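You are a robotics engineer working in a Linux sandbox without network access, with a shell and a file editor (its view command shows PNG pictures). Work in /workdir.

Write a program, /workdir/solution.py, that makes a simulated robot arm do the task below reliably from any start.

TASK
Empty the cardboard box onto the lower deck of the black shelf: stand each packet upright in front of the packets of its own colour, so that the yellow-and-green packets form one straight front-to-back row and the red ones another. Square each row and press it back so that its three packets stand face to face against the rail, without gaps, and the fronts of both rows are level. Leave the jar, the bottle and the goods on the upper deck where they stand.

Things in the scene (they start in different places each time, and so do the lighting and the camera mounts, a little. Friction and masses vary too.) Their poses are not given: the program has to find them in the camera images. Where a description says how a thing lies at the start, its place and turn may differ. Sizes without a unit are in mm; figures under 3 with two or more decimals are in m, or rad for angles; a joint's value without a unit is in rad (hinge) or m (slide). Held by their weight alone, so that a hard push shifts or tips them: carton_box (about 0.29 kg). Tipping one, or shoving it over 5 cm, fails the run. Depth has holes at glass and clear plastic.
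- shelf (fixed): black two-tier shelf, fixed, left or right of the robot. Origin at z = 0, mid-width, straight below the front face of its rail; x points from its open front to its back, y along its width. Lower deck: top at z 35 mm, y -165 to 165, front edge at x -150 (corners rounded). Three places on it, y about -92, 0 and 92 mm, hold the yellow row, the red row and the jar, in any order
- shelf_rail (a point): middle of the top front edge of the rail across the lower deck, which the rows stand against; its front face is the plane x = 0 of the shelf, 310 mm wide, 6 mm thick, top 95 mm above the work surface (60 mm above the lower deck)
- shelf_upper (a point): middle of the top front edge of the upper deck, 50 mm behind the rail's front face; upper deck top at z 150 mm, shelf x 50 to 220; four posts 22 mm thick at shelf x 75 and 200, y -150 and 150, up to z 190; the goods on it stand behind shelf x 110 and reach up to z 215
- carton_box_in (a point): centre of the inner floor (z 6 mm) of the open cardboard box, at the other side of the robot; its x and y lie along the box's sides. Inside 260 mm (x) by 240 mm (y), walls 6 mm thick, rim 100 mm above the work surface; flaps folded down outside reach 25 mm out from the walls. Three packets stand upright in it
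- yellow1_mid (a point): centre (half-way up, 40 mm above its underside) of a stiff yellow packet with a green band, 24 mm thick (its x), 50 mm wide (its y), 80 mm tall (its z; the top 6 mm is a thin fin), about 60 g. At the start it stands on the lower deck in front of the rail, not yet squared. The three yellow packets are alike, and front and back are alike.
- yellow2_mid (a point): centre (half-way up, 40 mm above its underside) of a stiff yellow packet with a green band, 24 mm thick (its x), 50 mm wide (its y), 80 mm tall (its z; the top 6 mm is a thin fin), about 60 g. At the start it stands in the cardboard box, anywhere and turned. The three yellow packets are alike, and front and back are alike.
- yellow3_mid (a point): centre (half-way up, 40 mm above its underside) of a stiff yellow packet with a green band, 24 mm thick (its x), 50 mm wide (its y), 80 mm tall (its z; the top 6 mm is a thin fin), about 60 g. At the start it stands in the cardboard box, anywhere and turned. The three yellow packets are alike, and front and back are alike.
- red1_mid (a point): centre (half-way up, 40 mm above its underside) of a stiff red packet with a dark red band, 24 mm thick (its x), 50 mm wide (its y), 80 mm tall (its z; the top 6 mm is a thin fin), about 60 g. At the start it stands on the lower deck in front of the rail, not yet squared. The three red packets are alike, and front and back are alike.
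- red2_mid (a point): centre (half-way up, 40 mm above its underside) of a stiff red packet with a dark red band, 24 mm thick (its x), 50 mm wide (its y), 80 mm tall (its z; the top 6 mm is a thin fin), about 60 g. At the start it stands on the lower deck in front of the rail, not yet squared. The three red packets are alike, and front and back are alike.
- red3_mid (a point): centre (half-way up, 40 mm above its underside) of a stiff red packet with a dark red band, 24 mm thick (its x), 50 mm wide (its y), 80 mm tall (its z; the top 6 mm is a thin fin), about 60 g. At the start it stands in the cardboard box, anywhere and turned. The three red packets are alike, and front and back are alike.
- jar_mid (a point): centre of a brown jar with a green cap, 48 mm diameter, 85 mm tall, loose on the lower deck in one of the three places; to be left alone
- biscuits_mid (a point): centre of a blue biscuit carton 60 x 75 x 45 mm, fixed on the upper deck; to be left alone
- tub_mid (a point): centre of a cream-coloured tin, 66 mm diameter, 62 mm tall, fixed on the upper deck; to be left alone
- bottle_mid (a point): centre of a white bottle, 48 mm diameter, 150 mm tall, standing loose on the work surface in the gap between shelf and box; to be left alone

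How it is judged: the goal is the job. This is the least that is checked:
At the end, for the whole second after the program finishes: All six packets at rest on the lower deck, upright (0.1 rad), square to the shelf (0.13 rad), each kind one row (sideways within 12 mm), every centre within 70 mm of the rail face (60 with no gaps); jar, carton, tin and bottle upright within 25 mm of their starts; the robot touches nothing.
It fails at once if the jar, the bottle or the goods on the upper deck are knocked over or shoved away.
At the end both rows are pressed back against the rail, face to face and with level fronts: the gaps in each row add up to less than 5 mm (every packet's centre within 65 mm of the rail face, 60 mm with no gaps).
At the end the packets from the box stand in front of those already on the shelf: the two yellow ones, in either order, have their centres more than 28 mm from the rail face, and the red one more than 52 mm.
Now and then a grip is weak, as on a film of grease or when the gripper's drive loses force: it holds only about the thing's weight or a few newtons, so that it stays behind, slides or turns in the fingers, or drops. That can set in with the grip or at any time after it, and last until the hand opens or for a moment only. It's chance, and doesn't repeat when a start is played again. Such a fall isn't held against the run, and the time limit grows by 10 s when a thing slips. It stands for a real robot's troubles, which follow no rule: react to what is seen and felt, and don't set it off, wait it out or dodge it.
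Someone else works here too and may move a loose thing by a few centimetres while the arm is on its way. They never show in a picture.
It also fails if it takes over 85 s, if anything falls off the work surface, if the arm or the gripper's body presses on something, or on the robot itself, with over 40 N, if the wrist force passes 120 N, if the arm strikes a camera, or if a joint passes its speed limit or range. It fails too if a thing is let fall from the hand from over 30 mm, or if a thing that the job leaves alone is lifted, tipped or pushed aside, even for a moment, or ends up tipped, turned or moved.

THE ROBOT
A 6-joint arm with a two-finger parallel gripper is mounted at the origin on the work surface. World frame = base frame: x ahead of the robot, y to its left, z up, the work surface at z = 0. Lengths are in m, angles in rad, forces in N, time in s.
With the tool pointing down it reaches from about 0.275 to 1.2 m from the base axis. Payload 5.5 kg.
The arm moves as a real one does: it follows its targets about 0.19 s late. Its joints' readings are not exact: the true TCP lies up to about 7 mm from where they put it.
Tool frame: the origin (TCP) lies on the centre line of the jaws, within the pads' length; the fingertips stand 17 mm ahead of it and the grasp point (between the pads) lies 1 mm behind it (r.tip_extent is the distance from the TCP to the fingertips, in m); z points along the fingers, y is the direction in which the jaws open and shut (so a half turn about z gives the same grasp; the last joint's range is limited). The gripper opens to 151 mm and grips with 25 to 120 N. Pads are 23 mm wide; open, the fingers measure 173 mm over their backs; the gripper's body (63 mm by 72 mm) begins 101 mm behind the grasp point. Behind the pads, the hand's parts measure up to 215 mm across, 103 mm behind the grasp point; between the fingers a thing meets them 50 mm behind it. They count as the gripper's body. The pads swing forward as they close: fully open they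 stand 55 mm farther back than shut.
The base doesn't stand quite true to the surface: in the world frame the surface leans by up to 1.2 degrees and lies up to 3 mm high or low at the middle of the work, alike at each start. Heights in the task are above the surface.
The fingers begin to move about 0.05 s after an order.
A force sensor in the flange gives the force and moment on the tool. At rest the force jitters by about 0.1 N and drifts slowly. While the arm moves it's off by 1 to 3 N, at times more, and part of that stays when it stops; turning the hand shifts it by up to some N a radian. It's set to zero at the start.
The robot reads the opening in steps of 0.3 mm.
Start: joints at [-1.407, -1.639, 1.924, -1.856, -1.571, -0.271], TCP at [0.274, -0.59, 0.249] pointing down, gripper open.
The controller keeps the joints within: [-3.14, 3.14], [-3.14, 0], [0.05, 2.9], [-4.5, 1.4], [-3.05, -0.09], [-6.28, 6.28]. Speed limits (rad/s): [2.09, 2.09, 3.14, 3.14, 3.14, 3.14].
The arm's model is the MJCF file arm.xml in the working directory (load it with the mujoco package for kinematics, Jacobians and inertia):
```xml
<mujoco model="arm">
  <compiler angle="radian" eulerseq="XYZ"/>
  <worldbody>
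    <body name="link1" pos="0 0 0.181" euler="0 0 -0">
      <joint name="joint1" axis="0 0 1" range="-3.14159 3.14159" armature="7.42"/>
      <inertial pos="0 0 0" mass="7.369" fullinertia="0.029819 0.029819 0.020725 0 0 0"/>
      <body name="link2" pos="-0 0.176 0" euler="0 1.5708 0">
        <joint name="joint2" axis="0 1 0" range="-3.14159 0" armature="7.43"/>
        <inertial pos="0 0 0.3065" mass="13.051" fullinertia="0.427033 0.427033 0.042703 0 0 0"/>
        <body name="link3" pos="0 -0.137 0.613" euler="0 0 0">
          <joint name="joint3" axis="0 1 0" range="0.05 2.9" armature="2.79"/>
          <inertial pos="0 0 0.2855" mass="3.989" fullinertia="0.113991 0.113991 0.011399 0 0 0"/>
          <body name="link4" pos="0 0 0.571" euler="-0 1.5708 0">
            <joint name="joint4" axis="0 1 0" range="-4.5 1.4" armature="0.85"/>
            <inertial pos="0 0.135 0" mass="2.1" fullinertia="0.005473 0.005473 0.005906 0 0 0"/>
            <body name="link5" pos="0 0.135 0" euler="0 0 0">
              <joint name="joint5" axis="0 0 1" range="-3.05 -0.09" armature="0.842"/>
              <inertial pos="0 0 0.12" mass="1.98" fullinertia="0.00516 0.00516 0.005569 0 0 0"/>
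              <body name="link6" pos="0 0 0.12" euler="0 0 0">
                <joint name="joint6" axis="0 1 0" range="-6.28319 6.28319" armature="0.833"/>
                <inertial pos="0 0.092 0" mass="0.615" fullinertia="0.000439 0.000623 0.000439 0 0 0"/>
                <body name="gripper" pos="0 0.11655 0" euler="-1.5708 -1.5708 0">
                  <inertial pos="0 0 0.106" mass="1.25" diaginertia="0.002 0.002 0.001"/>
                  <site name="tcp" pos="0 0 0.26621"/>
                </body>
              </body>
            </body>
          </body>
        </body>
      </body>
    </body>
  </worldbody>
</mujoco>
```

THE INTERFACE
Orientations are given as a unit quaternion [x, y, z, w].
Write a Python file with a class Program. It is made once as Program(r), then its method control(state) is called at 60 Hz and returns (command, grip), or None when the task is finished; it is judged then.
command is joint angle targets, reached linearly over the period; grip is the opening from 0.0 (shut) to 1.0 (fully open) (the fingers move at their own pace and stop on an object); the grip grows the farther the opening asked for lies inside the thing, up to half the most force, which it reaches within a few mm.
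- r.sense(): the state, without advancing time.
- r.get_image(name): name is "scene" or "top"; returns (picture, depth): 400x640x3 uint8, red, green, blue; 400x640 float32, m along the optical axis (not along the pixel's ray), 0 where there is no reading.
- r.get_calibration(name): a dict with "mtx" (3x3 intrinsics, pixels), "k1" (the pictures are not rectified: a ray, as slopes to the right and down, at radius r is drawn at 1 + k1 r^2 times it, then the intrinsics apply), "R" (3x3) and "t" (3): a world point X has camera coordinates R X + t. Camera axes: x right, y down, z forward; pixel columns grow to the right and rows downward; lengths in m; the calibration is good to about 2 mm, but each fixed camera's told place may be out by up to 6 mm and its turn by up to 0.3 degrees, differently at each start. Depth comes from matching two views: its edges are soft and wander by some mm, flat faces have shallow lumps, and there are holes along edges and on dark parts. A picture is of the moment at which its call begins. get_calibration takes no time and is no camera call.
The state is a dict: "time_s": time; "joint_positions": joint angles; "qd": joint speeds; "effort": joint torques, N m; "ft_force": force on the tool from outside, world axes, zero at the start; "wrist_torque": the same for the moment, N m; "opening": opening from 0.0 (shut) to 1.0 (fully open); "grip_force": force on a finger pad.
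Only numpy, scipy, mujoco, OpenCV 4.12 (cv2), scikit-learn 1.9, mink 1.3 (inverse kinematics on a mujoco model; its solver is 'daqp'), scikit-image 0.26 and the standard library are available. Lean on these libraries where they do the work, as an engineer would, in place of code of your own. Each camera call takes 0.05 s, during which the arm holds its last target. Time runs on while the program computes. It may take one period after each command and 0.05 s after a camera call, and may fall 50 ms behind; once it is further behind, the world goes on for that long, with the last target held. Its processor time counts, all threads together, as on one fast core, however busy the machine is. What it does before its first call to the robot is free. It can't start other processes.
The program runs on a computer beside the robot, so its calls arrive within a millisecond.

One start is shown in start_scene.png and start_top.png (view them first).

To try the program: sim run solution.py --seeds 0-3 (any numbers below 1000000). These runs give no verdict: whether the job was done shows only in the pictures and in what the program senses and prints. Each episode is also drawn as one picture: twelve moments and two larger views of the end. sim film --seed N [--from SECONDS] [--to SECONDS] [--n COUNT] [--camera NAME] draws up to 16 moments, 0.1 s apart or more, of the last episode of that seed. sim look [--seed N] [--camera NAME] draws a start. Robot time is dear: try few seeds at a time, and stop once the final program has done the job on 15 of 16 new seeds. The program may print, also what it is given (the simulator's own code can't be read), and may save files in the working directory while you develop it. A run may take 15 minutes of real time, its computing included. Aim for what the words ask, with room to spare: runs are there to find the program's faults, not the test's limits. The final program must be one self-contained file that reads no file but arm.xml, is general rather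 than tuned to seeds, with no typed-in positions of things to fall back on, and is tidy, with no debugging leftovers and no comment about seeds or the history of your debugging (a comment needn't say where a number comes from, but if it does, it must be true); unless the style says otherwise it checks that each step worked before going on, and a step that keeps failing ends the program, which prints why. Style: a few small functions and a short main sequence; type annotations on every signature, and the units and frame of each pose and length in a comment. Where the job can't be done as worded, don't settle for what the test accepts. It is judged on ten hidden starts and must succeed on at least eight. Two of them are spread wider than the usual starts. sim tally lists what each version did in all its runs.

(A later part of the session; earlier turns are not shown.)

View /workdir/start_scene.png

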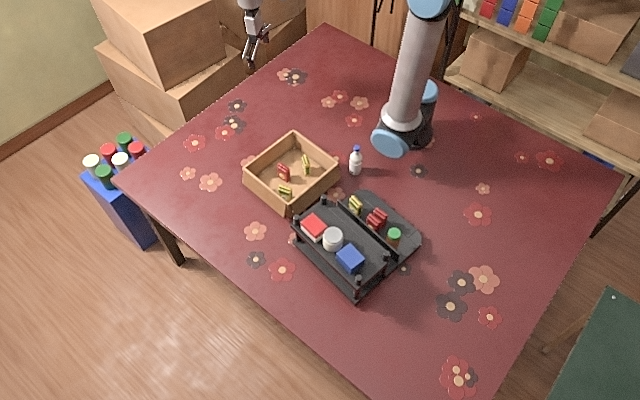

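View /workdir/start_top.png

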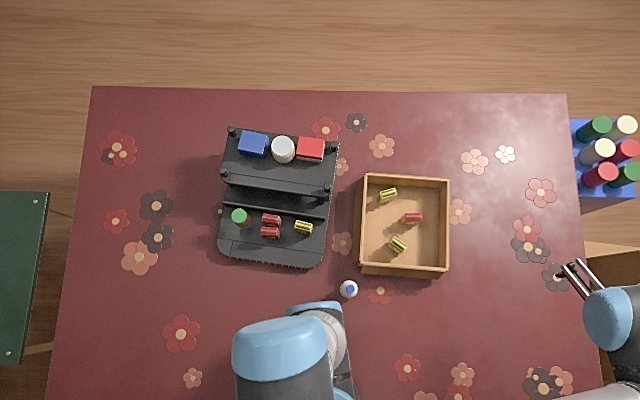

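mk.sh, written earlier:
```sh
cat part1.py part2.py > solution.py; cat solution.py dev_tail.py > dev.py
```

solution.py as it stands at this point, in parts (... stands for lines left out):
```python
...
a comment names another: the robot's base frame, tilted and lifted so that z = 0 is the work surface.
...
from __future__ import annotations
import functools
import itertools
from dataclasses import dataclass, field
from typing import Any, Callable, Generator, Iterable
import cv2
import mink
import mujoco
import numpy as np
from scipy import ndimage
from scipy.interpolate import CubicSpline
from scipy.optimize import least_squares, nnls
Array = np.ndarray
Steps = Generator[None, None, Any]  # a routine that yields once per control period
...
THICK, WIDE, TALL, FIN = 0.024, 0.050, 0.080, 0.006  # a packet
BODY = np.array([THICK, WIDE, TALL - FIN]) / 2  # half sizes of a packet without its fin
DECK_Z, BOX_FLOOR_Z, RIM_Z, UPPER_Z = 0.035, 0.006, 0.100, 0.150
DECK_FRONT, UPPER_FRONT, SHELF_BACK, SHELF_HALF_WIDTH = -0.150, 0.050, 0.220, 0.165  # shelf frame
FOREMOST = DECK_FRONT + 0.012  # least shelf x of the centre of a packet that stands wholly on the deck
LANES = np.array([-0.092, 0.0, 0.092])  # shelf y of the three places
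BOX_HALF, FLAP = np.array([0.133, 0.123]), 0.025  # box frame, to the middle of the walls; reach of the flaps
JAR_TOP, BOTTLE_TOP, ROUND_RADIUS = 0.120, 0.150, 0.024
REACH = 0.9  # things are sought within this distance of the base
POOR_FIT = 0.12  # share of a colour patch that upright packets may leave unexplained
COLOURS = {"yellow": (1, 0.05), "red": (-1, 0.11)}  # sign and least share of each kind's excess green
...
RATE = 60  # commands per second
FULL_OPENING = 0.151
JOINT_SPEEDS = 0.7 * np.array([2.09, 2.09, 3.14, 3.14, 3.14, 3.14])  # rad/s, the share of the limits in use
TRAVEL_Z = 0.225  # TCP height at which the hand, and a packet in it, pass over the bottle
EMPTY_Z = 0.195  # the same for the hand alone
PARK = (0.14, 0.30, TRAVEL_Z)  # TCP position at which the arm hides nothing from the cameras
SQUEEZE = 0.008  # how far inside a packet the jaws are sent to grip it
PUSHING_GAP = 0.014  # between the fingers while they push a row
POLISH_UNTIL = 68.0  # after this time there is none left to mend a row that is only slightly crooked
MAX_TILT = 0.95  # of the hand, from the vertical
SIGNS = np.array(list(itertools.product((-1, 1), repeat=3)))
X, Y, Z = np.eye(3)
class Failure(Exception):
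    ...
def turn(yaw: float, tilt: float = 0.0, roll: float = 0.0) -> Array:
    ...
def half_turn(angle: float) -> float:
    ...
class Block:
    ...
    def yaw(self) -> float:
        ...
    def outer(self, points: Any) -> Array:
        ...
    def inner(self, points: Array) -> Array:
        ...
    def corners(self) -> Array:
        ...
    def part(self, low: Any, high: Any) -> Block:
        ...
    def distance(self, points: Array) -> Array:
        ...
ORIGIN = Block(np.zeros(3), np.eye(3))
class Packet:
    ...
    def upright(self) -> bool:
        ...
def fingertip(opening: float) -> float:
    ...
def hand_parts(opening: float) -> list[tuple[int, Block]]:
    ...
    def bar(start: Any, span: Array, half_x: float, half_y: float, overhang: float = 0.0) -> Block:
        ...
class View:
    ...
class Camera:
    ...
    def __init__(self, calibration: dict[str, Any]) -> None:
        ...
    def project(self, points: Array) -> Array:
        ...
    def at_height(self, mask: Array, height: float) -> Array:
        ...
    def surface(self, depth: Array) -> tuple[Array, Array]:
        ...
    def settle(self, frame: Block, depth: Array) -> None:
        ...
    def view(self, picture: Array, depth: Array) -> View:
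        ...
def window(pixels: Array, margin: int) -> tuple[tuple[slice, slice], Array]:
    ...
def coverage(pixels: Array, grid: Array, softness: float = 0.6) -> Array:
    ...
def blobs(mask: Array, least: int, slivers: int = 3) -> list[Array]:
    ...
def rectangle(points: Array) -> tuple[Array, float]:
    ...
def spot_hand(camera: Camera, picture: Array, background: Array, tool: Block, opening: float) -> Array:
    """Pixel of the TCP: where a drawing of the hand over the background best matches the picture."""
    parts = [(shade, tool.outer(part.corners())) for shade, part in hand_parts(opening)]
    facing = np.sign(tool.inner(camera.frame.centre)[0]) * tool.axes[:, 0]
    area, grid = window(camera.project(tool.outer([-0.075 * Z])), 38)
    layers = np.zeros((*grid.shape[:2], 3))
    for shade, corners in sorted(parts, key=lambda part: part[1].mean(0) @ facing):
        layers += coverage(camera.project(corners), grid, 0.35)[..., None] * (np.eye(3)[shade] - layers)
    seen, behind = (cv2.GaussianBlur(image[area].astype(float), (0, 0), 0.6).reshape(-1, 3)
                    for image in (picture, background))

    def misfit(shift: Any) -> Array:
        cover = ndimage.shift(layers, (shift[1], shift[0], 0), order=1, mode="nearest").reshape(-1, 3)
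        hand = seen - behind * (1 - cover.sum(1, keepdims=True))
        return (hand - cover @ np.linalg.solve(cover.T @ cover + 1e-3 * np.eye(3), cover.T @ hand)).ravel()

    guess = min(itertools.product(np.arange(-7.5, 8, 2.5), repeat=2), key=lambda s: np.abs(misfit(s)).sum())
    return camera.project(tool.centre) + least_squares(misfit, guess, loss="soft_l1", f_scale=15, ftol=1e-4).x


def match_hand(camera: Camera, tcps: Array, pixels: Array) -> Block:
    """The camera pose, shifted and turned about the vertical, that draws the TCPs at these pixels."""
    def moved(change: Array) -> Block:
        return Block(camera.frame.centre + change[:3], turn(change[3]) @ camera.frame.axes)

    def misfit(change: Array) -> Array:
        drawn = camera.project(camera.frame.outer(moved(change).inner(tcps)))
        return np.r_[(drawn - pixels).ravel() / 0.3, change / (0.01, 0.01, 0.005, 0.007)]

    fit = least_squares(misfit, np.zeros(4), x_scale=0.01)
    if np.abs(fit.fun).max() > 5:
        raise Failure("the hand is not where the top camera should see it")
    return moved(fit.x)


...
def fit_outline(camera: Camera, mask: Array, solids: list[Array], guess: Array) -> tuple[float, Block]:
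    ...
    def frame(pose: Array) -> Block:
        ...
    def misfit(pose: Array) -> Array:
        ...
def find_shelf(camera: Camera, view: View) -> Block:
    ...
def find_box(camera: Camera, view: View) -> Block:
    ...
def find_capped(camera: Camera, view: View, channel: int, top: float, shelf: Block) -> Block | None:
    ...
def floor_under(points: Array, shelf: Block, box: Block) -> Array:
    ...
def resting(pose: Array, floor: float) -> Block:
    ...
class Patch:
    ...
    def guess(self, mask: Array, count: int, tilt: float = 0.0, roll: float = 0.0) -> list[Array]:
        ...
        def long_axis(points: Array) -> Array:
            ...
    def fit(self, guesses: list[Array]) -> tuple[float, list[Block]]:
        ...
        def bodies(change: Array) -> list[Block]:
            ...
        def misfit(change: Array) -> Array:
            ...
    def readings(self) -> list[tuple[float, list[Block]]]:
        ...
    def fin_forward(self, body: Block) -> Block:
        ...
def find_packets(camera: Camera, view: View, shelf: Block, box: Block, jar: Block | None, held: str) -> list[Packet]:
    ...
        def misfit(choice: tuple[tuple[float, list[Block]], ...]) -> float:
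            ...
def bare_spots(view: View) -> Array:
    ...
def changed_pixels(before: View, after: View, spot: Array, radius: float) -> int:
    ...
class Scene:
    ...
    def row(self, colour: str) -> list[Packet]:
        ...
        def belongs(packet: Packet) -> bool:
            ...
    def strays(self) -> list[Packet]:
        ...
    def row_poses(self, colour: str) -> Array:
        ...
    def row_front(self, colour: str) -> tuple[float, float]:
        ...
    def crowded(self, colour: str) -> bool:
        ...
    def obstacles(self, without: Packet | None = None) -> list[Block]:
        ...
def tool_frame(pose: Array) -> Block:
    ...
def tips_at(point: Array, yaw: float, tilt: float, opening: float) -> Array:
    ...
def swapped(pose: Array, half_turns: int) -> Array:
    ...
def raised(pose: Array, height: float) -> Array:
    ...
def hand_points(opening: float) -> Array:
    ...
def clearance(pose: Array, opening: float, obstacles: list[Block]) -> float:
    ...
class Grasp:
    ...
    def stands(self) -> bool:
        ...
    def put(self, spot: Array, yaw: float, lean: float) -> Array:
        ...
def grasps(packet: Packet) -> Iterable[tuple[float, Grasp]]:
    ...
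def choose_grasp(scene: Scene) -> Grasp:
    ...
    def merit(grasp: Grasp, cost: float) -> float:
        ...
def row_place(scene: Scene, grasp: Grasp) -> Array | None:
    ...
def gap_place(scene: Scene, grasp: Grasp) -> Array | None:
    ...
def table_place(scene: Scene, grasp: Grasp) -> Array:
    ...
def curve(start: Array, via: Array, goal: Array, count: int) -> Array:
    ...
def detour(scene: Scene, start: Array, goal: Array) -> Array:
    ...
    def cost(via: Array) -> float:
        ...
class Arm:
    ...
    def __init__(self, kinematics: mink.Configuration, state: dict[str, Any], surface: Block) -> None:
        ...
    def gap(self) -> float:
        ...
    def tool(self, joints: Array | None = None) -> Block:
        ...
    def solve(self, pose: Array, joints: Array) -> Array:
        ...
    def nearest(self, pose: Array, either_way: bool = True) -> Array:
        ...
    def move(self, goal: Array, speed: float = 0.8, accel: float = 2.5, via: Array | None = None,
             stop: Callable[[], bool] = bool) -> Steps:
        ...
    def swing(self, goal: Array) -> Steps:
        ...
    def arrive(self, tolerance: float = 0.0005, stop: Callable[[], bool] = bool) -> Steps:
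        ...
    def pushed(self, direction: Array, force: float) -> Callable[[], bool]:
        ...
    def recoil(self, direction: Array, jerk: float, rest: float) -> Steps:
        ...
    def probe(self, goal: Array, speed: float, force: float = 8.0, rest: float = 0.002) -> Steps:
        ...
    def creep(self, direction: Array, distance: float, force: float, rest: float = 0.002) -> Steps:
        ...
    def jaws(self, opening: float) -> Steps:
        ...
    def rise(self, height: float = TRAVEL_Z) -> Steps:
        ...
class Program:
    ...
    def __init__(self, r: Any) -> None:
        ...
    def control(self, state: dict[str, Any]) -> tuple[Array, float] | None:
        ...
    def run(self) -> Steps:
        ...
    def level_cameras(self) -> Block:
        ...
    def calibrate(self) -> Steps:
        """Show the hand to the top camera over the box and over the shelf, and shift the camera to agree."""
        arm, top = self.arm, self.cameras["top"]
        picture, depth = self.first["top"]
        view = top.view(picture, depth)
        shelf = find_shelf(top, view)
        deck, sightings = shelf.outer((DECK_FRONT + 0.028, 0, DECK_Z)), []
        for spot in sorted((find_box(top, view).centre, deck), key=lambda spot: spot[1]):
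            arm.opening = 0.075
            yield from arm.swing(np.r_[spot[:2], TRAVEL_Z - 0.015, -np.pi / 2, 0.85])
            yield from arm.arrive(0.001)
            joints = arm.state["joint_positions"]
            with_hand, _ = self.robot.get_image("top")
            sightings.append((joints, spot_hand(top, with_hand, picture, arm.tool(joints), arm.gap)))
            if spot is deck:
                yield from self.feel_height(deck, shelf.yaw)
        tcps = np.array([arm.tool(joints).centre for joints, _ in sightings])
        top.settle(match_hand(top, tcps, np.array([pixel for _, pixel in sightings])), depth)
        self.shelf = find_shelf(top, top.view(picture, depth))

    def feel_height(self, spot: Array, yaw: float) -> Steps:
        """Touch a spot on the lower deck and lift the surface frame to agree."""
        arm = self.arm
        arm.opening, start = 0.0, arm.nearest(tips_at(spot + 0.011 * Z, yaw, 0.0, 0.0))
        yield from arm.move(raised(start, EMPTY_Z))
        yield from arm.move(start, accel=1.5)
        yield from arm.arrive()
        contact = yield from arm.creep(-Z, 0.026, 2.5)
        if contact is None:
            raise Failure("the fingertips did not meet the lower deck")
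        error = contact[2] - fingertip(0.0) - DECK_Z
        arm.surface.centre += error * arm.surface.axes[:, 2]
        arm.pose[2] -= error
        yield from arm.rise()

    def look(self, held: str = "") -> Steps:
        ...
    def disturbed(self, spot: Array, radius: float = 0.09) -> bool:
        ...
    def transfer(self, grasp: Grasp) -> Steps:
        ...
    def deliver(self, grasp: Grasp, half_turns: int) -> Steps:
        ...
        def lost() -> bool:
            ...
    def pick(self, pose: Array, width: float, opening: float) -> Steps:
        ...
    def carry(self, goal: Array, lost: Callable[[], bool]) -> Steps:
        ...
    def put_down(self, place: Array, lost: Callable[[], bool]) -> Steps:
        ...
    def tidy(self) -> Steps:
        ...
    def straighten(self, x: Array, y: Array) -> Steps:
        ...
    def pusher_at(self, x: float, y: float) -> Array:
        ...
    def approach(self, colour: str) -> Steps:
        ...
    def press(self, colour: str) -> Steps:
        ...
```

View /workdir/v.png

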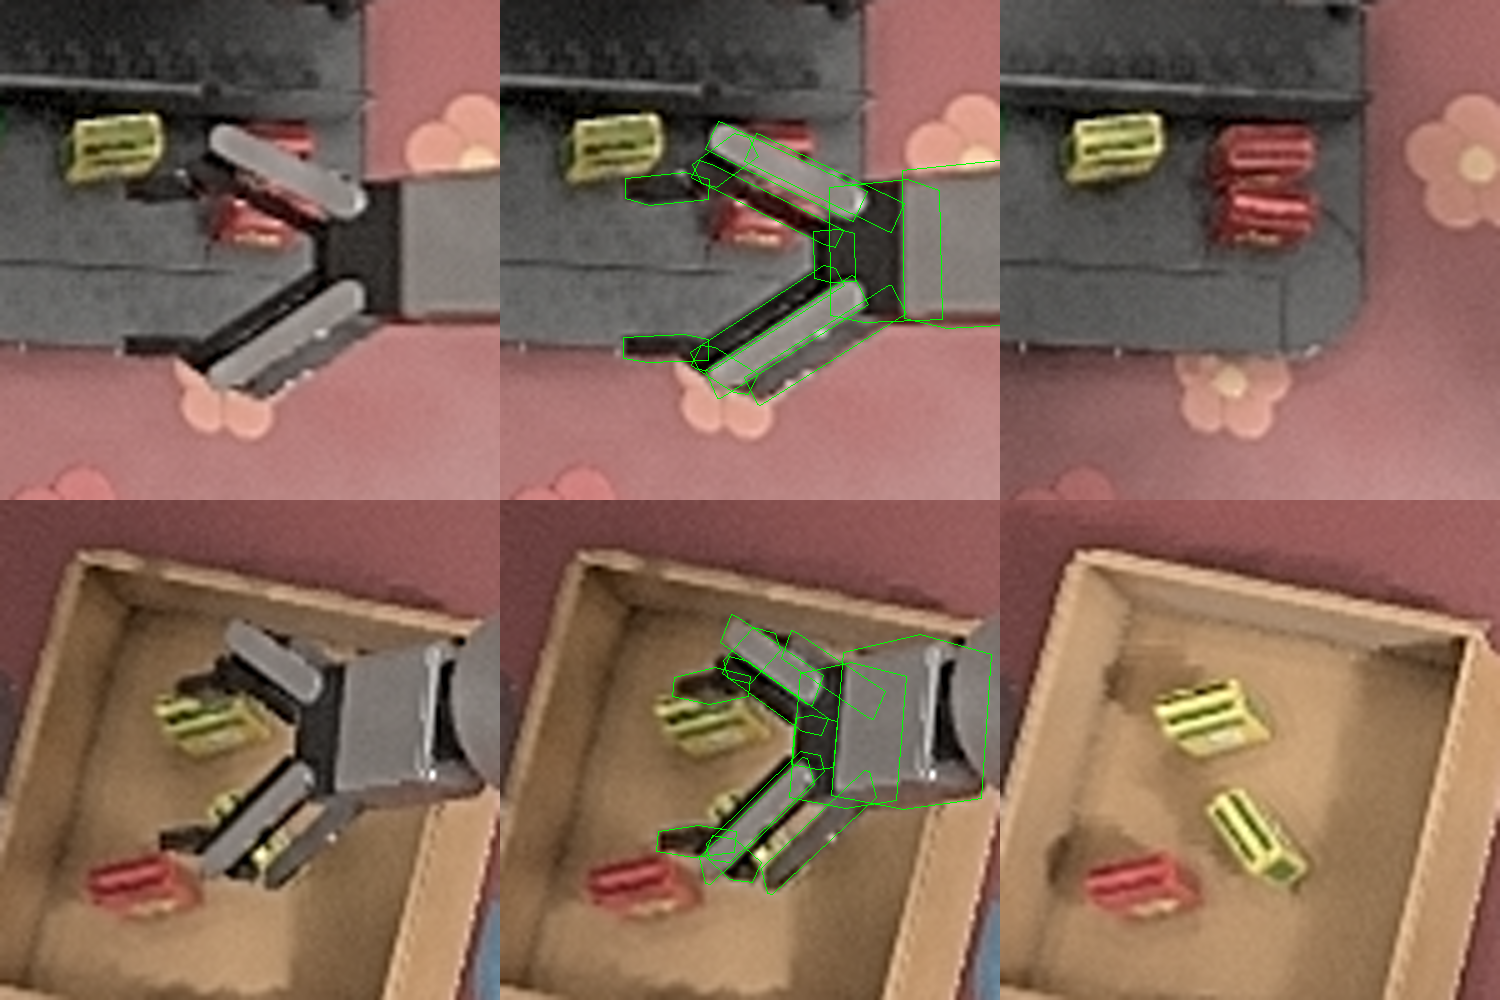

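```bash
cd /workdir && cat > ts.py <<'E'
import pickle,cv2,numpy as np,solution as S
from solution import *
np.set_printoptions(precision=2,suppress=True,linewidth=170)
SH=pickle.load(open('data/sh.pkl','rb')); d=pickle.load(open('data/c.pkl','rb'))
cam=Camera(d['cal']['top']); rng=np.random.default_rng(0)
ls=S.least_squares
def spy(f,x,**k):
    r=ls(f,x,**k)
    if len(x)==2:
        if spy.show:
            g=np.arange(-7.5,8,1.25); print((np.array([[np.abs(f((a,b))).sum() for a in g] for b in g])/1000).astype(int))
        print('   guess',np.array(x),'->',r.x,r.nfev,round(r.cost))
    else: print('   match',r.fun)
    return r
S.least_squares=spy
for k in range(6):
    spy.show=k==0; P=[]
    for c,a,pic,bg,tc,ta,op,p in SH:
        cam.frame=Block(c,a); n=lambda im:(im+rng.normal(0,3*(k>0),im.shape)).clip(0,255).astype('u1')
        P.append(spot_hand(cam,n(pic),n(bg),Block(tc+rng.normal(0,.0007*(k>0),3)*(1,1,0),ta),op))
    try: match_hand(cam,np.array([s[4] for s in SH]),np.array(P))
    except Failure as e: print(e)
E
python ts.py
```

```text
[[434 432 431 430 427 425 422 419 417 415 416 416 417]
 [436 437 437 436 434 430 427 422 419 417 418 418 419]
 [437 439 441 439 437 433 430 425 421 419 419 418 419]
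 [435 436 437 437 435 431 426 420 414 411 413 414 416]
 [436 436 435 433 429 422 413 401 391 391 396 401 407]
 [439 438 435 429 419 404 387 368 352 355 366 381 397]
 [441 439 435 425 409 388 360 327 304 309 335 366 391]
 [440 438 434 423 407 383 352 312 282 293 327 360 387]
 [439 437 433 424 411 391 365 338 319 327 348 371 393]
 [440 437 434 427 418 406 394 381 370 373 383 394 404]
 [443 441 438 434 430 426 422 414 407 407 411 414 416]
 [445 444 444 444 444 443 440 435 429 427 427 427 426]
 [448 449 451 452 454 454 452 447 443 439 438 436 434]]
   guess [2.5 0. ] -> [2.84 1.  ] 12 2174513
[[501 507 514 518 520 521 523 523 524 525 528 530 534]
 [506 512 517 519 519 521 523 523 523 523 525 527 532]
 [513 516 519 519 520 521 523 522 521 518 520 526 532]
 [515 516 517 518 518 519 519 515 508 499 506 519 530]
 [515 516 518 518 518 517 514 500 483 473 486 510 527]
 [513 515 517 517 518 517 509 486 462 451 474 502 523]
 [512 514 516 518 520 518 510 492 473 466 486 508 527]
 [513 514 518 520 521 520 515 506 499 496 507 521 534]
 [517 519 523 524 524 524 524 523 521 521 528 535 542]
 [523 526 529 529 530 532 535 535 536 537 542 546 551]
 [531 532 535 537 539 542 543 543 544 547 552 556 562]
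 [537 538 540 541 543 546 547 548 549 551 557 562 567]
 [541 543 545 548 549 552 555 556 556 558 563 566 569]]
   guess [2.5 0. ] -> [ 3.53 -0.88] 5 4441347
   match [ 0.15 -0.27 -0.21  0.26  0.03  0.64  0.38  1.37]
   guess [2.5 2.5] -> [3.21 1.34] 5 2194286
   guess [-7.5 -7.5] -> [-9.74 -7.49] 6 4847012
   match [ -4.1   -1.7    4.25   2.13   0.62  -1.   -13.56   4.43]
the hand is not where the top camera should see it
   guess [2.5 2.5] -> [2.61 1.23] 6 2195977
   guess [2.5 0. ] -> [ 3.4 -0.8] 5 4447746
   match [ 0.16 -0.27 -0.21  0.26  0.03  0.64  0.4   1.38]
   guess [2.5 0. ] -> [2.93 0.97] 7 2189131
   guess [-7.5 -7.5] -> [-9.74 -7.58] 6 4847805
   match [ -4.17  -1.66   4.31   2.08   0.67  -0.99 -13.75   4.19]
the hand is not where the top camera should see it
   guess [2.5 0. ] -> [2.72 1.  ] 11 2176187
   guess [2.5 0. ] -> [ 3.76 -0.98] 5 4449727
   match [ 0.15 -0.27 -0.21  0.25  0.03  0.64  0.39  1.35]
   guess [2.5 2.5] -> [2.68 1.19] 6 2196022
   guess [ 2.5 -2.5] -> [ 3.47 -1.41] 5 4430752
   match [ 0.15 -0.29 -0.2   0.28  0.02  0.63  0.36  1.44]
```

```bash
cd /workdir && cat > ts2.py <<'E'
import pickle,glob,cv2,sys,time,numpy as np,solution as S
from solution import *
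np.set_printoptions(precision=2,suppress=True,linewidth=170)
cases=[]
for f in sorted(glob.glob('data/r*.pkl')):
    d=pickle.load(open(f,'rb'))
    if 'frames' not in d: continue
    log=np.array(d['log']); bg=d['pics'][0][3][0]
    for t,n,tag,im in d['pics'][2:4]:
        i=min(np.searchsorted(log[:,0],t),len(log)-1); pose=log[i,1:6]
        if n=='top' and tag=='' and abs(pose[4]-.85)<.01: cases.append((f,d['cal']['top'],d['frames']['top'],im[0],bg,tool_frame(pose),.075))
d=pickle.load(open('data/c.pkl','rb'))
for c,a,pic,bg,tc,ta,op,p in pickle.load(open('data/sh.pkl','rb')): cases.append(('106',d['cal']['top'],(c,a),pic,bg,Block(tc+(0,-.006,0),ta),op))
def test(fn,N=8):
    rng=np.random.default_rng(0); bad=0; out=[]; T=0
    for f,cal,fr,pic,bg,tool,op in cases:
        cam=Camera(cal); cam.frame=Block(*fr); t=time.process_time()
        P=np.array([fn(cam,pic,bg,Block(tool.centre+rng.uniform(-.012,.012,3)*(1,1,0),tool.axes),op) for _ in range(N)]); T+=time.process_time()-t
        m=np.median(P,0); e=np.linalg.norm(P-m,axis=1); bad+=(e>1).sum(); out.append(m)
        if (e>1).any(): print('  ',f,tool.centre,e)
    out=np.array(out); print(fn.__name__,len(cases),'bad',bad,'time',T/N/len(cases)); return out
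def new(camera,picture,background,tool,opening):
    parts = [(shade, tool.outer(part.corners())) for shade, part in hand_parts(opening)]
    facing = np.sign(tool.inner(camera.frame.centre)[0]) * tool.axes[:, 0]
    area, grid = window(camera.project(tool.outer([-0.075 * Z])), 38)
    layers = np.zeros((*grid.shape[:2], 3))
    for shade, corners in sorted(parts, key=lambda part: part[1].mean(0) @ facing):
        layers += coverage(camera.project(corners), grid, 0.35)[..., None] * (np.eye(3)[shade] - layers)
    seen, behind = (cv2.GaussianBlur(image[area].astype(float), (0, 0), 0.6).reshape(-1, 3)
                    for image in (picture, background))
    def misfit(shift):
        cover = cv2.warpAffine(layers, np.c_[np.eye(2), shift].astype(float), layers.shape[1::-1],borderMode=cv2.BORDER_REPLICATE) if all(float(s).is_integer() for s in shift) else ndimage.shift(layers, (shift[1], shift[0], 0), order=1, mode="nearest")
        cover=cover.reshape(-1,3)
        hand = seen - behind * (1 - cover.sum(1, keepdims=True))
        return (hand - cover @ np.linalg.solve(cover.T @ cover + 1e-3 * np.eye(3), cover.T @ hand)).ravel()
    g=np.arange(-10,11); C=np.array([[np.abs(misfit((a,b))).sum() for a in g] for b in g])
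    j,i=np.unravel_index(C.argmin(),C.shape); far=np.hypot(*np.meshgrid(g-g[i],g-g[j]))>4
    new.m.append(C[far].min()/C.min())
    return camera.project(tool.centre) + least_squares(misfit, (g[i]+.01,g[j]+.01), loss="soft_l1", f_scale=15, ftol=1e-4).x
new.m=[]
if __name__=='__main__':
    a=test(S.spot_hand); b=test(new,3); print(np.abs(a-b).max(1)); print(np.array(new.m).reshape(-1,3).min(1))
E
OMP_NUM_THREADS=1 python ts2.py
```

```text
   data/r133.pkl [0.43 0.41 0.21] [13.16  0.26  0.29  7.31  6.35  0.36  0.32  0.29]
   data/r647.pkl [0.32 0.3  0.21] [8.86 0.14 0.34 0.15 0.37 0.05 0.12 0.12]
spot_hand 42 bad 4 time 0.05335825691071433
   data/r647.pkl [0.32 0.3  0.21] [0.05 0.09 8.62]
   106 [0.51 0.33 0.21] [ 0.07 14.57  0.12]
new 42 bad 2 time 0.12368006803968232
[0.04 0.03 0.03 0.16 0.14 0.14 0.1  0.18 0.38 0.03 0.13 0.04 0.15 0.14 0.15 0.28 0.15 0.3  0.22 0.2  0.41 0.43 0.07 0.24 0.13 0.12 0.18 0.34 0.34 0.3  0.3  0.18 0.09
 0.25 0.1  0.19 0.17 0.49 0.16 0.09 0.37 0.21]
[1.07 1.18 1.18 1.15 1.33 1.07 1.51 1.24 1.39 1.34 1.43 1.53 1.3  1.49 1.35 1.45 1.23 1.38 1.12 1.31 1.16 1.08 1.87 1.04 1.14 1.11 1.45 1.26 1.26 1.13 1.35 1.45 1.27
 1.19 1.12 1.83 1.72 1.4  1.28 1.45 1.28 1.04]
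```

```bash
cd /workdir && cat > ts3.py <<'E'
from ts2 import *
def make(sig,step,rng_=10):
  def hp(camera,picture,background,tool,opening):
    parts = [(shade, tool.outer(part.corners())) for shade, part in hand_parts(opening)]
    facing = np.sign(tool.inner(camera.frame.centre)[0]) * tool.axes[:, 0]
    area, grid = window(camera.project(tool.outer([-0.075 * Z])), 38)
    layers = np.zeros((*grid.shape[:2], 3))
    for shade, corners in sorted(parts, key=lambda part: part[1].mean(0) @ facing):
        layers += coverage(camera.project(corners), grid, 0.35)[..., None] * (np.eye(3)[shade] - layers)
    seen, behind = (cv2.GaussianBlur(image[area].astype(float), (0, 0), 0.6) for image in (picture, background))
    def misfit(shift):
        cover=ndimage.shift(layers, (shift[1], shift[0], 0), order=1, mode="nearest")
        hand = seen - behind * (1 - cover.sum(-1, keepdims=True))
        hand,cover=((im-cv2.blur(im,(sig,sig))).reshape(-1,3) for im in (hand,cover))
        return (hand - cover @ np.linalg.solve(cover.T @ cover + 1e-3 * np.eye(3), cover.T @ hand)).ravel()
    g=np.linspace(-9,9,step); C=np.array([[(misfit((a,b))**2).sum() for a in g] for b in g])
    j,i=np.unravel_index(C.argmin(),C.shape); far=np.hypot(*np.meshgrid(g-g[i],g-g[j]))>4
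    M.append(C[far].min()/C.min())
    return camera.project(tool.centre) + least_squares(misfit, (g[i]+.01,g[j]+.01), loss="soft_l1", f_scale=15, ftol=1e-4).x
  return hp
a=test(S.spot_hand,5)
for sig,step in ((9,10),(15,10)):
    M=[]; b=test(make(sig,step),4); print(sig,step,'diff',(b-a).mean(0),(b-a).std(0),np.abs(b-a).max()); print(np.sort(np.array(M).reshape(-1,4).min(1)))
E
OMP_NUM_THREADS=1 python ts3.py
```

```text
   data/r647.pkl [0.32 0.3  0.21] [8.65 0.19 0.37 0.29 8.78]
spot_hand 42 bad 2 time 0.055955463676190476
hp 42 bad 0 time 0.09818045880952382
9 10 diff [ 0.09 -0.06] [0.24 0.13] 0.5579172250163538
[1.21 1.22 1.26 1.26 1.27 1.28 1.34 1.35 1.36 1.37 1.38 1.38 1.4  1.4  1.4  1.41 1.42 1.42 1.43 1.43 1.46 1.46 1.46 1.49 1.52 1.54 1.54 1.56 1.59 1.63 1.64 1.64 1.64
 1.67 1.69 1.75 1.8  1.8  1.85 1.91 1.92 1.98]
hp 42 bad 0 time 0.09295791635714272
15 10 diff [ 0.12 -0.04] [0.25 0.12] 0.5814968536300853
[1.26 1.27 1.31 1.38 1.4  1.42 1.46 1.48 1.5  1.5  1.51 1.52 1.52 1.53 1.56 1.57 1.61 1.61 1.62 1.64 1.65 1.65 1.65 1.72 1.72 1.73 1.73 1.76 1.78 1.79 1.79 1.84 1.89
 1.9  1.92 1.95 1.96 2.04 2.08 2.13 2.25 2.38]
```

```bash
cd /workdir && python - <<'E'
def sub(f, pairs):
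    s=open(f).read()
    for a,b in pairs:
        assert s.count(a)==1,(f,a,s.count(a))
        s=s.replace(a,b)
    open(f,'w').write(s)
sub('part1.py',[
('''    """Pixel of the TCP: where a drawing of the hand over the background best matches the picture."""
''','''    """Pixel of the TCP: where a drawing of the hand over the background best matches the picture.

    Only fine detail is compared, because the arm's shadow changes the background.
    """
'''),
("""    seen, behind = (cv2.GaussianBlur(image[area].astype(float), (0, 0), 0.6).reshape(-1, 3)
                    for image in (picture, background))
""","""    seen, behind = (cv2.GaussianBlur(image[area].astype(float), (0, 0), 0.6) for image in (picture, background))
"""),
("""order=1, mode="nearest").reshape(-1, 3)
        hand = seen - behind * (1 - cover.sum(1, keepdims=True))
""","""order=1, mode="nearest")
        hand = seen - behind * (1 - cover.sum(-1, keepdims=True))
        hand, cover = ((image - cv2.blur(image, (15, 15))).reshape(-1, 3) for image in (hand, cover))
"""),
("itertools.product(np.arange(-7.5, 8, 2.5), repeat=2), key=lambda s: np.abs(misfit(s)).sum())","itertools.product(np.linspace(-9, 9, 12), repeat=2), key=lambda shift: np.linalg.norm(misfit(shift)))"),
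('''pixels: Array) -> Block:
    """The camera pose, shifted and turned about the vertical, that draws the TCPs at these pixels."""''',
'''pixels: Array) -> Block | None:
    """The camera pose, a little shifted and turned about the vertical, that draws the TCPs at these pixels, if any."""'''),
("""    if np.abs(fit.fun).max() > 5:
        raise Failure("the hand is not where the top camera should see it")
    return moved(fit.x)
""","""    return moved(fit.x) if np.abs(fit.fun).max() < 5 else None
"""),
])
s=open('part2.py').read()
i=s.index("        deck, sightings = "); j=s.index("    def feel_height")
s=s[:i]+'''        deck = shelf.outer((DECK_FRONT + 0.028, 0, DECK_Z))
        spots = sorted((find_box(top, view).centre, deck), key=lambda spot: spot[1])
        for tilt in (0.85, -0.85):  # the second attempt shows the hand from its other side
            sightings = []
            for spot in spots:
                sightings.append((yield from self.show_hand(np.r_[spot[:2], TRAVEL_Z - 0.015, -np.pi / 2, tilt])))
                if spot is deck:
                    yield from self.feel_height(deck, shelf.yaw)
            joints, pixels = zip(*sightings)
            frame = match_hand(top, np.array([arm.tool(angles).centre for angles in joints]), np.array(pixels))
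            if frame is not None:
                top.settle(frame, depth)
                self.shelf = find_shelf(top, top.view(picture, depth))
                return
            spots.reverse()
        raise Failure("the hand is not where the top camera should see it")

    def show_hand(self, pose: Array) -> Steps:
        """Hold the half-open hand in a pose. Returns the joint angles and the top camera's pixel of the TCP."""
        arm = self.arm
        arm.opening = FULL_OPENING / 2
        yield from arm.swing(pose)
        yield from arm.arrive(0.001)
        joints, (picture, _) = arm.state["joint_positions"], self.robot.get_image("top")
        return joints, spot_hand(self.cameras["top"], picture, self.first["top"][0], arm.tool(joints), arm.gap)

'''+s[j:]
open('part2.py','w').write(s)
E
sh mk.sh; awk 'length>120{print FNR": "$0}' solution.py; python -m pyflakes solution.py
OMP_NUM_THREADS=1 python -c "
from ts2 import *
test(S.spot_hand,10)"
cat > retry_tail.py <<'E'

_m=match_hand; K=[]
def match_hand(c,t,p):
    f=_m(c,t,p); K.append(1); print('match',None if f is None else (f.centre-c.frame.centre)*1e3); return f if len(K)>1 else None
E
cat dev.py retry_tail.py > calt.py;  sim run calt.py --seeds 106 > o.txt; cut -c1-175 o.txt | grep -v 'plan\|drawn\|printed'
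```

```text
spot_hand 42 bad 0 time 0.12334449661666665
seed 106: ran (69.55 s, 1.67 s of it while the program computed)
  peaks (forces smoothed over 0.04 s; joint_speed as a share of its limit): {'wrist_N': 28.12, 'joint_speed': 0.68}
    id 407
    match [0.2 6.4 2.4]
    match [-0.9  5.5  2.5]
    16.4 cal [-0.9  5.5  2.5] dz -1.2 shelf [ 575.3 -166.7] -0.6
    18.2 yS(-33.1 -2.9 13) yw(574.1 373.5 15) yw(500.3 339.9 -50) rS(-69.5 -95.1 1) rS(-32.6 -93.9 3) rw(467.2 404.5 15) | [545 -72] [409  42] [509 346]
    21.8   picked gap 48.8 F 62 True
    27.4   put [-72.3  -2.9  91. ] dz -0.3 gap 49.8 F 14
    29.8 yS(-69.5 -4.2 -1) yS(-33.3 -3.0 10) yw(500.1 339.8 -50) rS(-69.5 -95.1 0) rS(-32.6 -93.9 3) rw(467.2 404.6 15) | [546 -73] [411  43] [510 346]
    33.4   picked gap 48.4 F 63 True
    38.8   put [-104.1   -3.6   91. ] dz 0.0 gap 49.5 F 28
    41.3 yS(-104.2 -4.5 -1) yS(-70.4 -4.2 0) yS(-33.3 -3.2 9) rS(-69.4 -95.0 0) rS(-32.6 -93.8 3) rw(467.4 404.9 15) | [545 -75] [410  42] [510 346]
    44.8   picked gap 48.4 F 63 True
    50.8   put [-103.5  -94.4   91. ] dz 0.2 gap 49.5 F 28
    53.5 yS(-104.2 -4.7 -0) yS(-70.6 -4.3 1) yS(-33.3 -3.0 10) rS(-103.2 -95.1 3) rS(-69.7 -94.9 -1) rS(-32.6 -93.8 3) | [544 -75] [409  42] [510 346]
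    60.7   press red -70.1
    66.0   press yellow -71.0
    67.9 yS(-62.5 -3.6 1) yS(-37.9 -3.6 1) yS(-13.1 -4.0 1) rS(-60.5 -93.8 -1) rS(-36.1 -95.6 -2) rS(-11.2 -93.0 -1) | [545 -75] [409  42] [509 346]
    Done: both rows stand square against the rail.
    end 67.9
1 run
```

```bash
cd /workdir && sim run solution.py --seeds 110-115 | grep -v 'printed:'
```

```text
seed 110: ran (65.43 s, 1.73 s of it while the program computed)
  peaks (forces smoothed over 0.04 s; joint_speed as a share of its limit): {'wrist_N': 26.75, 'joint_speed': 0.68}
    The packet slipped out of the fingers; looking for it.
    Done: both rows stand square against the rail.
seed 111: ran (56.42 s, 1.42 s of it while the program computed)
  peaks (forces smoothed over 0.04 s; joint_speed as a share of its limit): {'wrist_N': 24.86, 'joint_speed': 0.67}
    Done: both rows stand square against the rail.
seed 112: ran (57.18 s, 1.57 s of it while the program computed)
  peaks (forces smoothed over 0.04 s; joint_speed as a share of its limit): {'wrist_N': 29.57, 'joint_speed': 0.67}
    Done: both rows stand square against the rail.
seed 113: ran (56.82 s, 1.55 s of it while the program computed)
  peaks (forces smoothed over 0.04 s; joint_speed as a share of its limit): {'wrist_N': 31.04, 'joint_speed': 0.67}
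    Done: both rows stand square against the rail.
seed 114: ran (65.8 s, 1.7 s of it while the program computed)
  peaks (forces smoothed over 0.04 s; joint_speed as a share of its limit): {'wrist_N': 26.1, 'joint_speed': 0.68}
    The packet slipped out of the fingers; looking for it.
    Done: both rows stand square against the rail.
seed 115: ran (57.69 s, 1.31 s of it while the program computed)
  peaks (forces smoothed over 0.04 s; joint_speed as a share of its limit): {'wrist_N': 24.59, 'joint_speed': 0.68}
    Done: both rows stand square against the rail.
seed 110 drawn, picture: /workdir/pics/film_68_110.png
seed 111 drawn, picture: /workdir/pics/film_68_111.png
seed 112 drawn, picture: /workdir/pics/film_68_112.png
seed 113 drawn, picture: /workdir/pics/film_68_113.png
seed 114 drawn, picture: /workdir/pics/film_68_114.png
seed 115 drawn, picture: /workdir/pics/film_68_115.png
6 run
```

```bash
cd /workdir && sim run solution.py --seeds 116-120 | grep -v 'printed:'
```

View /workdir/pics/film_68_110.png

```text
seed 116: ran (67.71 s, 1.61 s of it while the program computed)
  peaks (forces smoothed over 0.04 s; joint_speed as a share of its limit): {'wrist_N': 24.96, 'joint_speed': 0.67}
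    Done: both rows stand square against the rail.
seed 117: ran (63.99 s, 1.77 s of it while the program computed)
  peaks (forces smoothed over 0.04 s; joint_speed as a share of its limit): {'wrist_N': 29.12, 'joint_speed': 0.67}
    The packet slipped out of the fingers; looking for it.
    Done: both rows stand square against the rail.
seed 118: ran (58.44 s, 1.48 s of it while the program computed)
  peaks (forces smoothed over 0.04 s; joint_speed as a share of its limit): {'wrist_N': 25.99, 'joint_speed': 0.68}
    Done: both rows stand square against the rail.
seed 119: ran (58.23 s, 1.52 s of it while the program computed)
  peaks (forces smoothed over 0.04 s; joint_speed as a share of its limit): {'wrist_N': 25.66, 'joint_speed': 0.69}
    Done: both rows stand square against the rail.
seed 120: ran (56.42 s, 1.38 s of it while the program computed)
  peaks (forces smoothed over 0.04 s; joint_speed as a share of its limit): {'wrist_N': 24.95, 'joint_speed': 0.67}
    Done: both rows stand square against the rail.
seed 116 drawn, picture: /workdir/pics/film_73_116.png
seed 117 drawn, picture: /workdir/pics/film_73_117.png
seed 118 drawn, picture: /workdir/pics/film_73_118.png
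seed 119 drawn, picture: /workdir/pics/film_73_119.png
seed 120 drawn, picture: /workdir/pics/film_73_120.png
5 run
```

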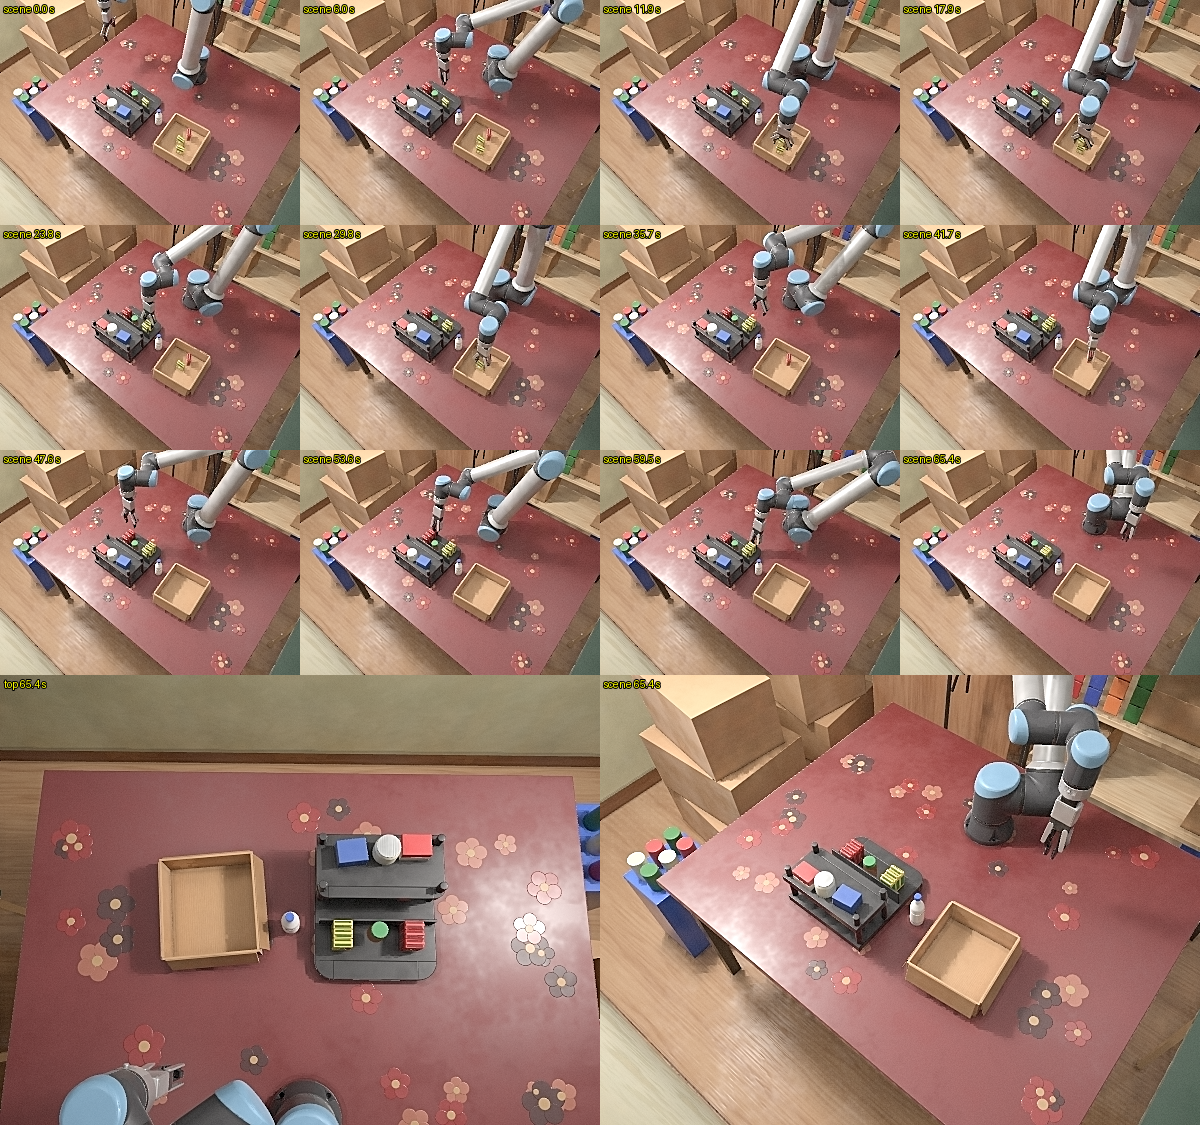

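```bash
cd /workdir && sim run solution.py --seeds 121-125 | grep -v 'printed:'; python - <<'E'
import cv2,glob,numpy as np
T=[]
for s in range(110,126):
    f=max(glob.glob(f'pics/film_*_{s}.png'),key=lambda f:int(f.split('_')[1])); im=cv2.imread(f)[675:,:600]
    b,g,r=np.moveaxis(im.astype(int),-1,0); m=((2*g-r-b)>70)&(r>110)&(g>130); m[:,560:]=0; m[:100]=0
    ys,xs=np.nonzero(m); x,y=int(np.median(xs)),int(np.median(ys))
    c=cv2.resize(im[y-45:y+45,max(x-100,0):max(x-100,0)+200],None,fx=2.4,fy=2.4,interpolation=cv2.INTER_CUBIC); cv2.putText(c,str(s),(4,18),0,.6,(0,255,255),2); T.append(c)
cv2.imwrite('v.png',np.vstack([np.hstack(T[i:i+4]) for i in range(0,16,4)]))
E
sim tally | tail -8
```

View /workdir/v.png

```text
seed 121: ran (56.58 s, 1.48 s of it while the program computed)
  peaks (forces smoothed over 0.04 s; joint_speed as a share of its limit): {'wrist_N': 27.45, 'joint_speed': 0.67}
    Done: both rows stand square against the rail.
seed 122: ran (55.48 s, 1.52 s of it while the program computed)
  peaks (forces smoothed over 0.04 s; joint_speed as a share of its limit): {'wrist_N': 23.8, 'joint_speed': 0.68}
    Done: both rows stand square against the rail.
seed 123: ran (56.7 s, 1.57 s of it while the program computed)
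  peaks (forces smoothed over 0.04 s; joint_speed as a share of its limit): {'wrist_N': 28.2, 'joint_speed': 0.67}
    Done: both rows stand square against the rail.
seed 124: ran (66.93 s, 1.84 s of it while the program computed)
  peaks (forces smoothed over 0.04 s; joint_speed as a share of its limit): {'wrist_N': 22.74, 'joint_speed': 0.68}
    Done: both rows stand square against the rail.
seed 125: ran (54.96 s, 1.49 s of it while the program computed)
  peaks (forces smoothed over 0.04 s; joint_speed as a share of its limit): {'wrist_N': 22.51, 'joint_speed': 0.68}
    Done: both rows stand square against the rail.
seed 121 drawn, picture: /workdir/pics/film_78_121.png
seed 122 drawn, picture: /workdir/pics/film_78_122.png
seed 123 drawn, picture: /workdir/pics/film_78_123.png
seed 124 drawn, picture: /workdir/pics/film_78_124.png
seed 125 drawn, picture: /workdir/pics/film_78_125.png
5 run
version 12, dev.py: 2 runs, on seeds 9,12; peak wrist force 26 N, highest fall 0 mm, largest shift of a thing to be left alone 0 mm
version 13, mov.py: 2 runs, on seeds 16-17; peak wrist force 28 N, highest fall 1 mm, largest shift of a thing to be left alone 0 mm
version 14, mov.py: 2 runs, on seeds 16-17; peak wrist force 26 N, highest fall 0 mm, largest shift of a thing to be left alone 0 mm
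version 15, top.py: 1 runs, on seeds 2; peak wrist force 44 N, highest fall 1 mm, largest shift of a thing to be left alone 0 mm
version 16, solution.py: 10 runs, on seeds 100-109; peak wrist force 29 N, highest fall 0 mm, largest shift of a thing to be left alone 0 mm
version 17, calt.py: 1 runs, on seeds 106; peak wrist force 24 N, highest fall 0 mm, largest shift of a thing to be left alone 0 mm
version 18, calt.py: 1 runs, on seeds 106; peak wrist force 28 N, highest fall 0 mm, largest shift of a thing to be left alone 0 mm
version 19, solution.py as it stands: 16 runs, on seeds 110-125; peak wrist force 31 N, highest fall 1 mm, largest shift of a thing to be left alone 0 mm
```

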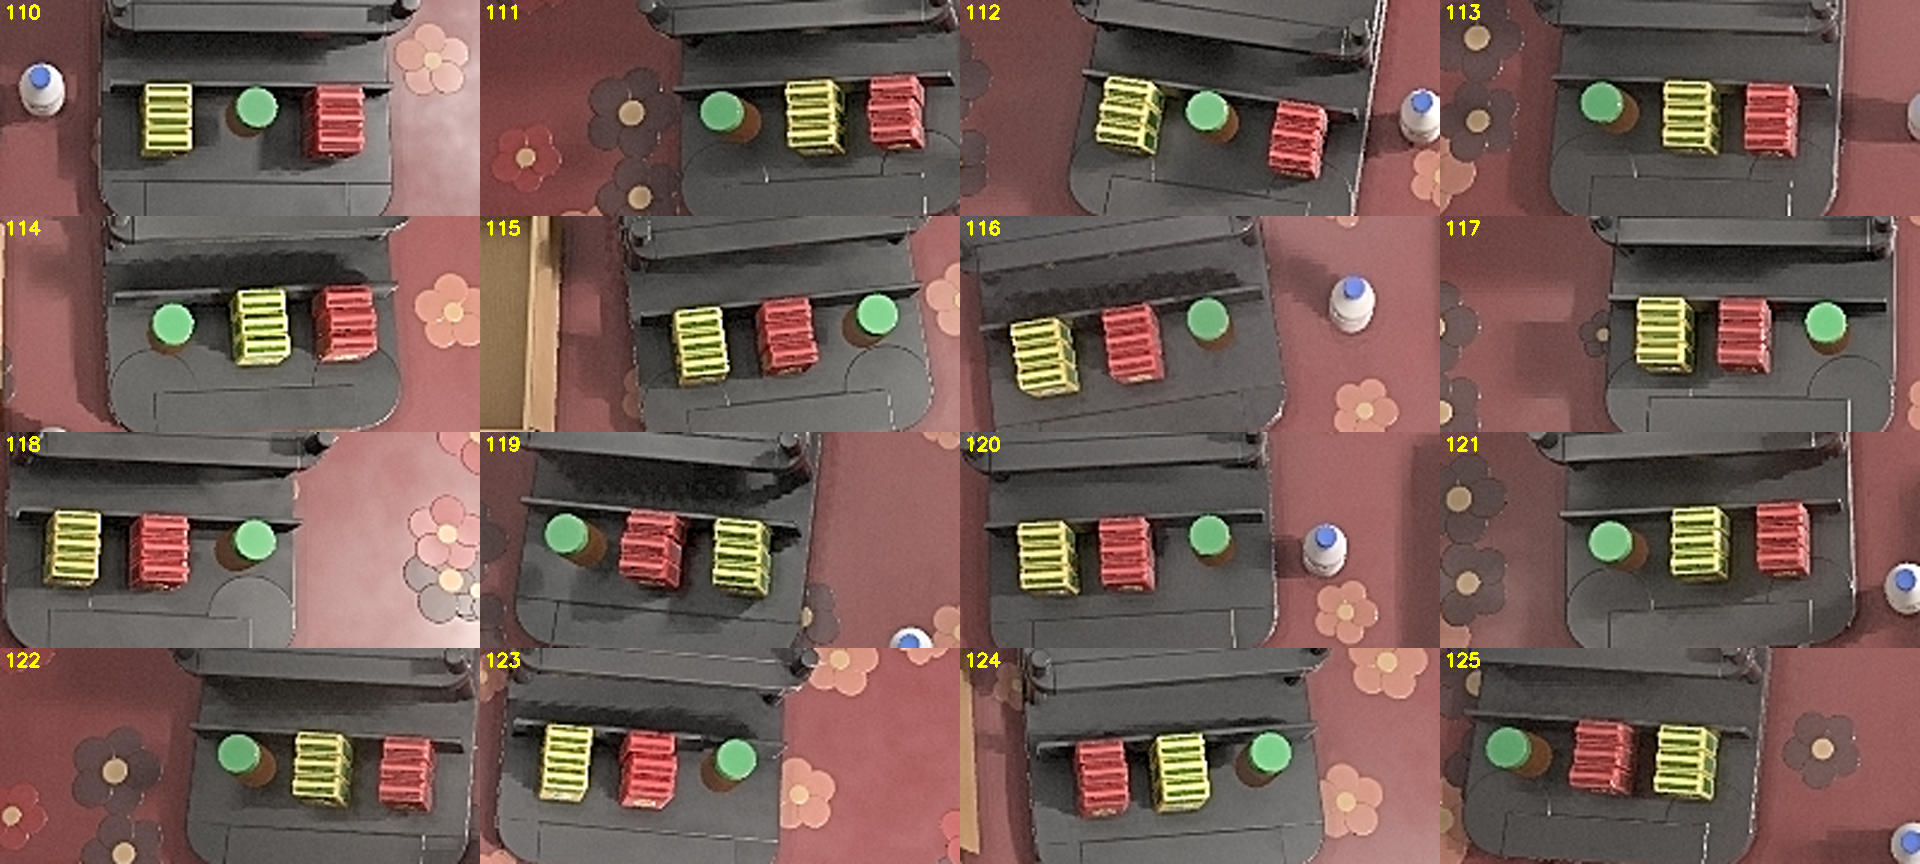

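```bash
cd /workdir && wc -l solution.py; grep -n 'print(\|open(\|DEBUG\|seed\|pickle\|from_xml' solution.py; python -m pyflakes solution.py
```

```text
1102 solution.py
829:        kinematics = mink.Configuration(mujoco.MjModel.from_xml_path("arm.xml"))
849:            print(f"Stopped: {failure}.")
863:                print("Done: both rows stand square against the rail.")
953:        print("Something has been moved; looking again.")
967:                print("The packet slipped out of the fingers; looking for it.")
1003:            print("A finger landed on something; looking again.")
1007:            print("The jaws missed the packet; looking again.")
1102:            print(f"The {colour} row was not felt to close against the rail.")
```

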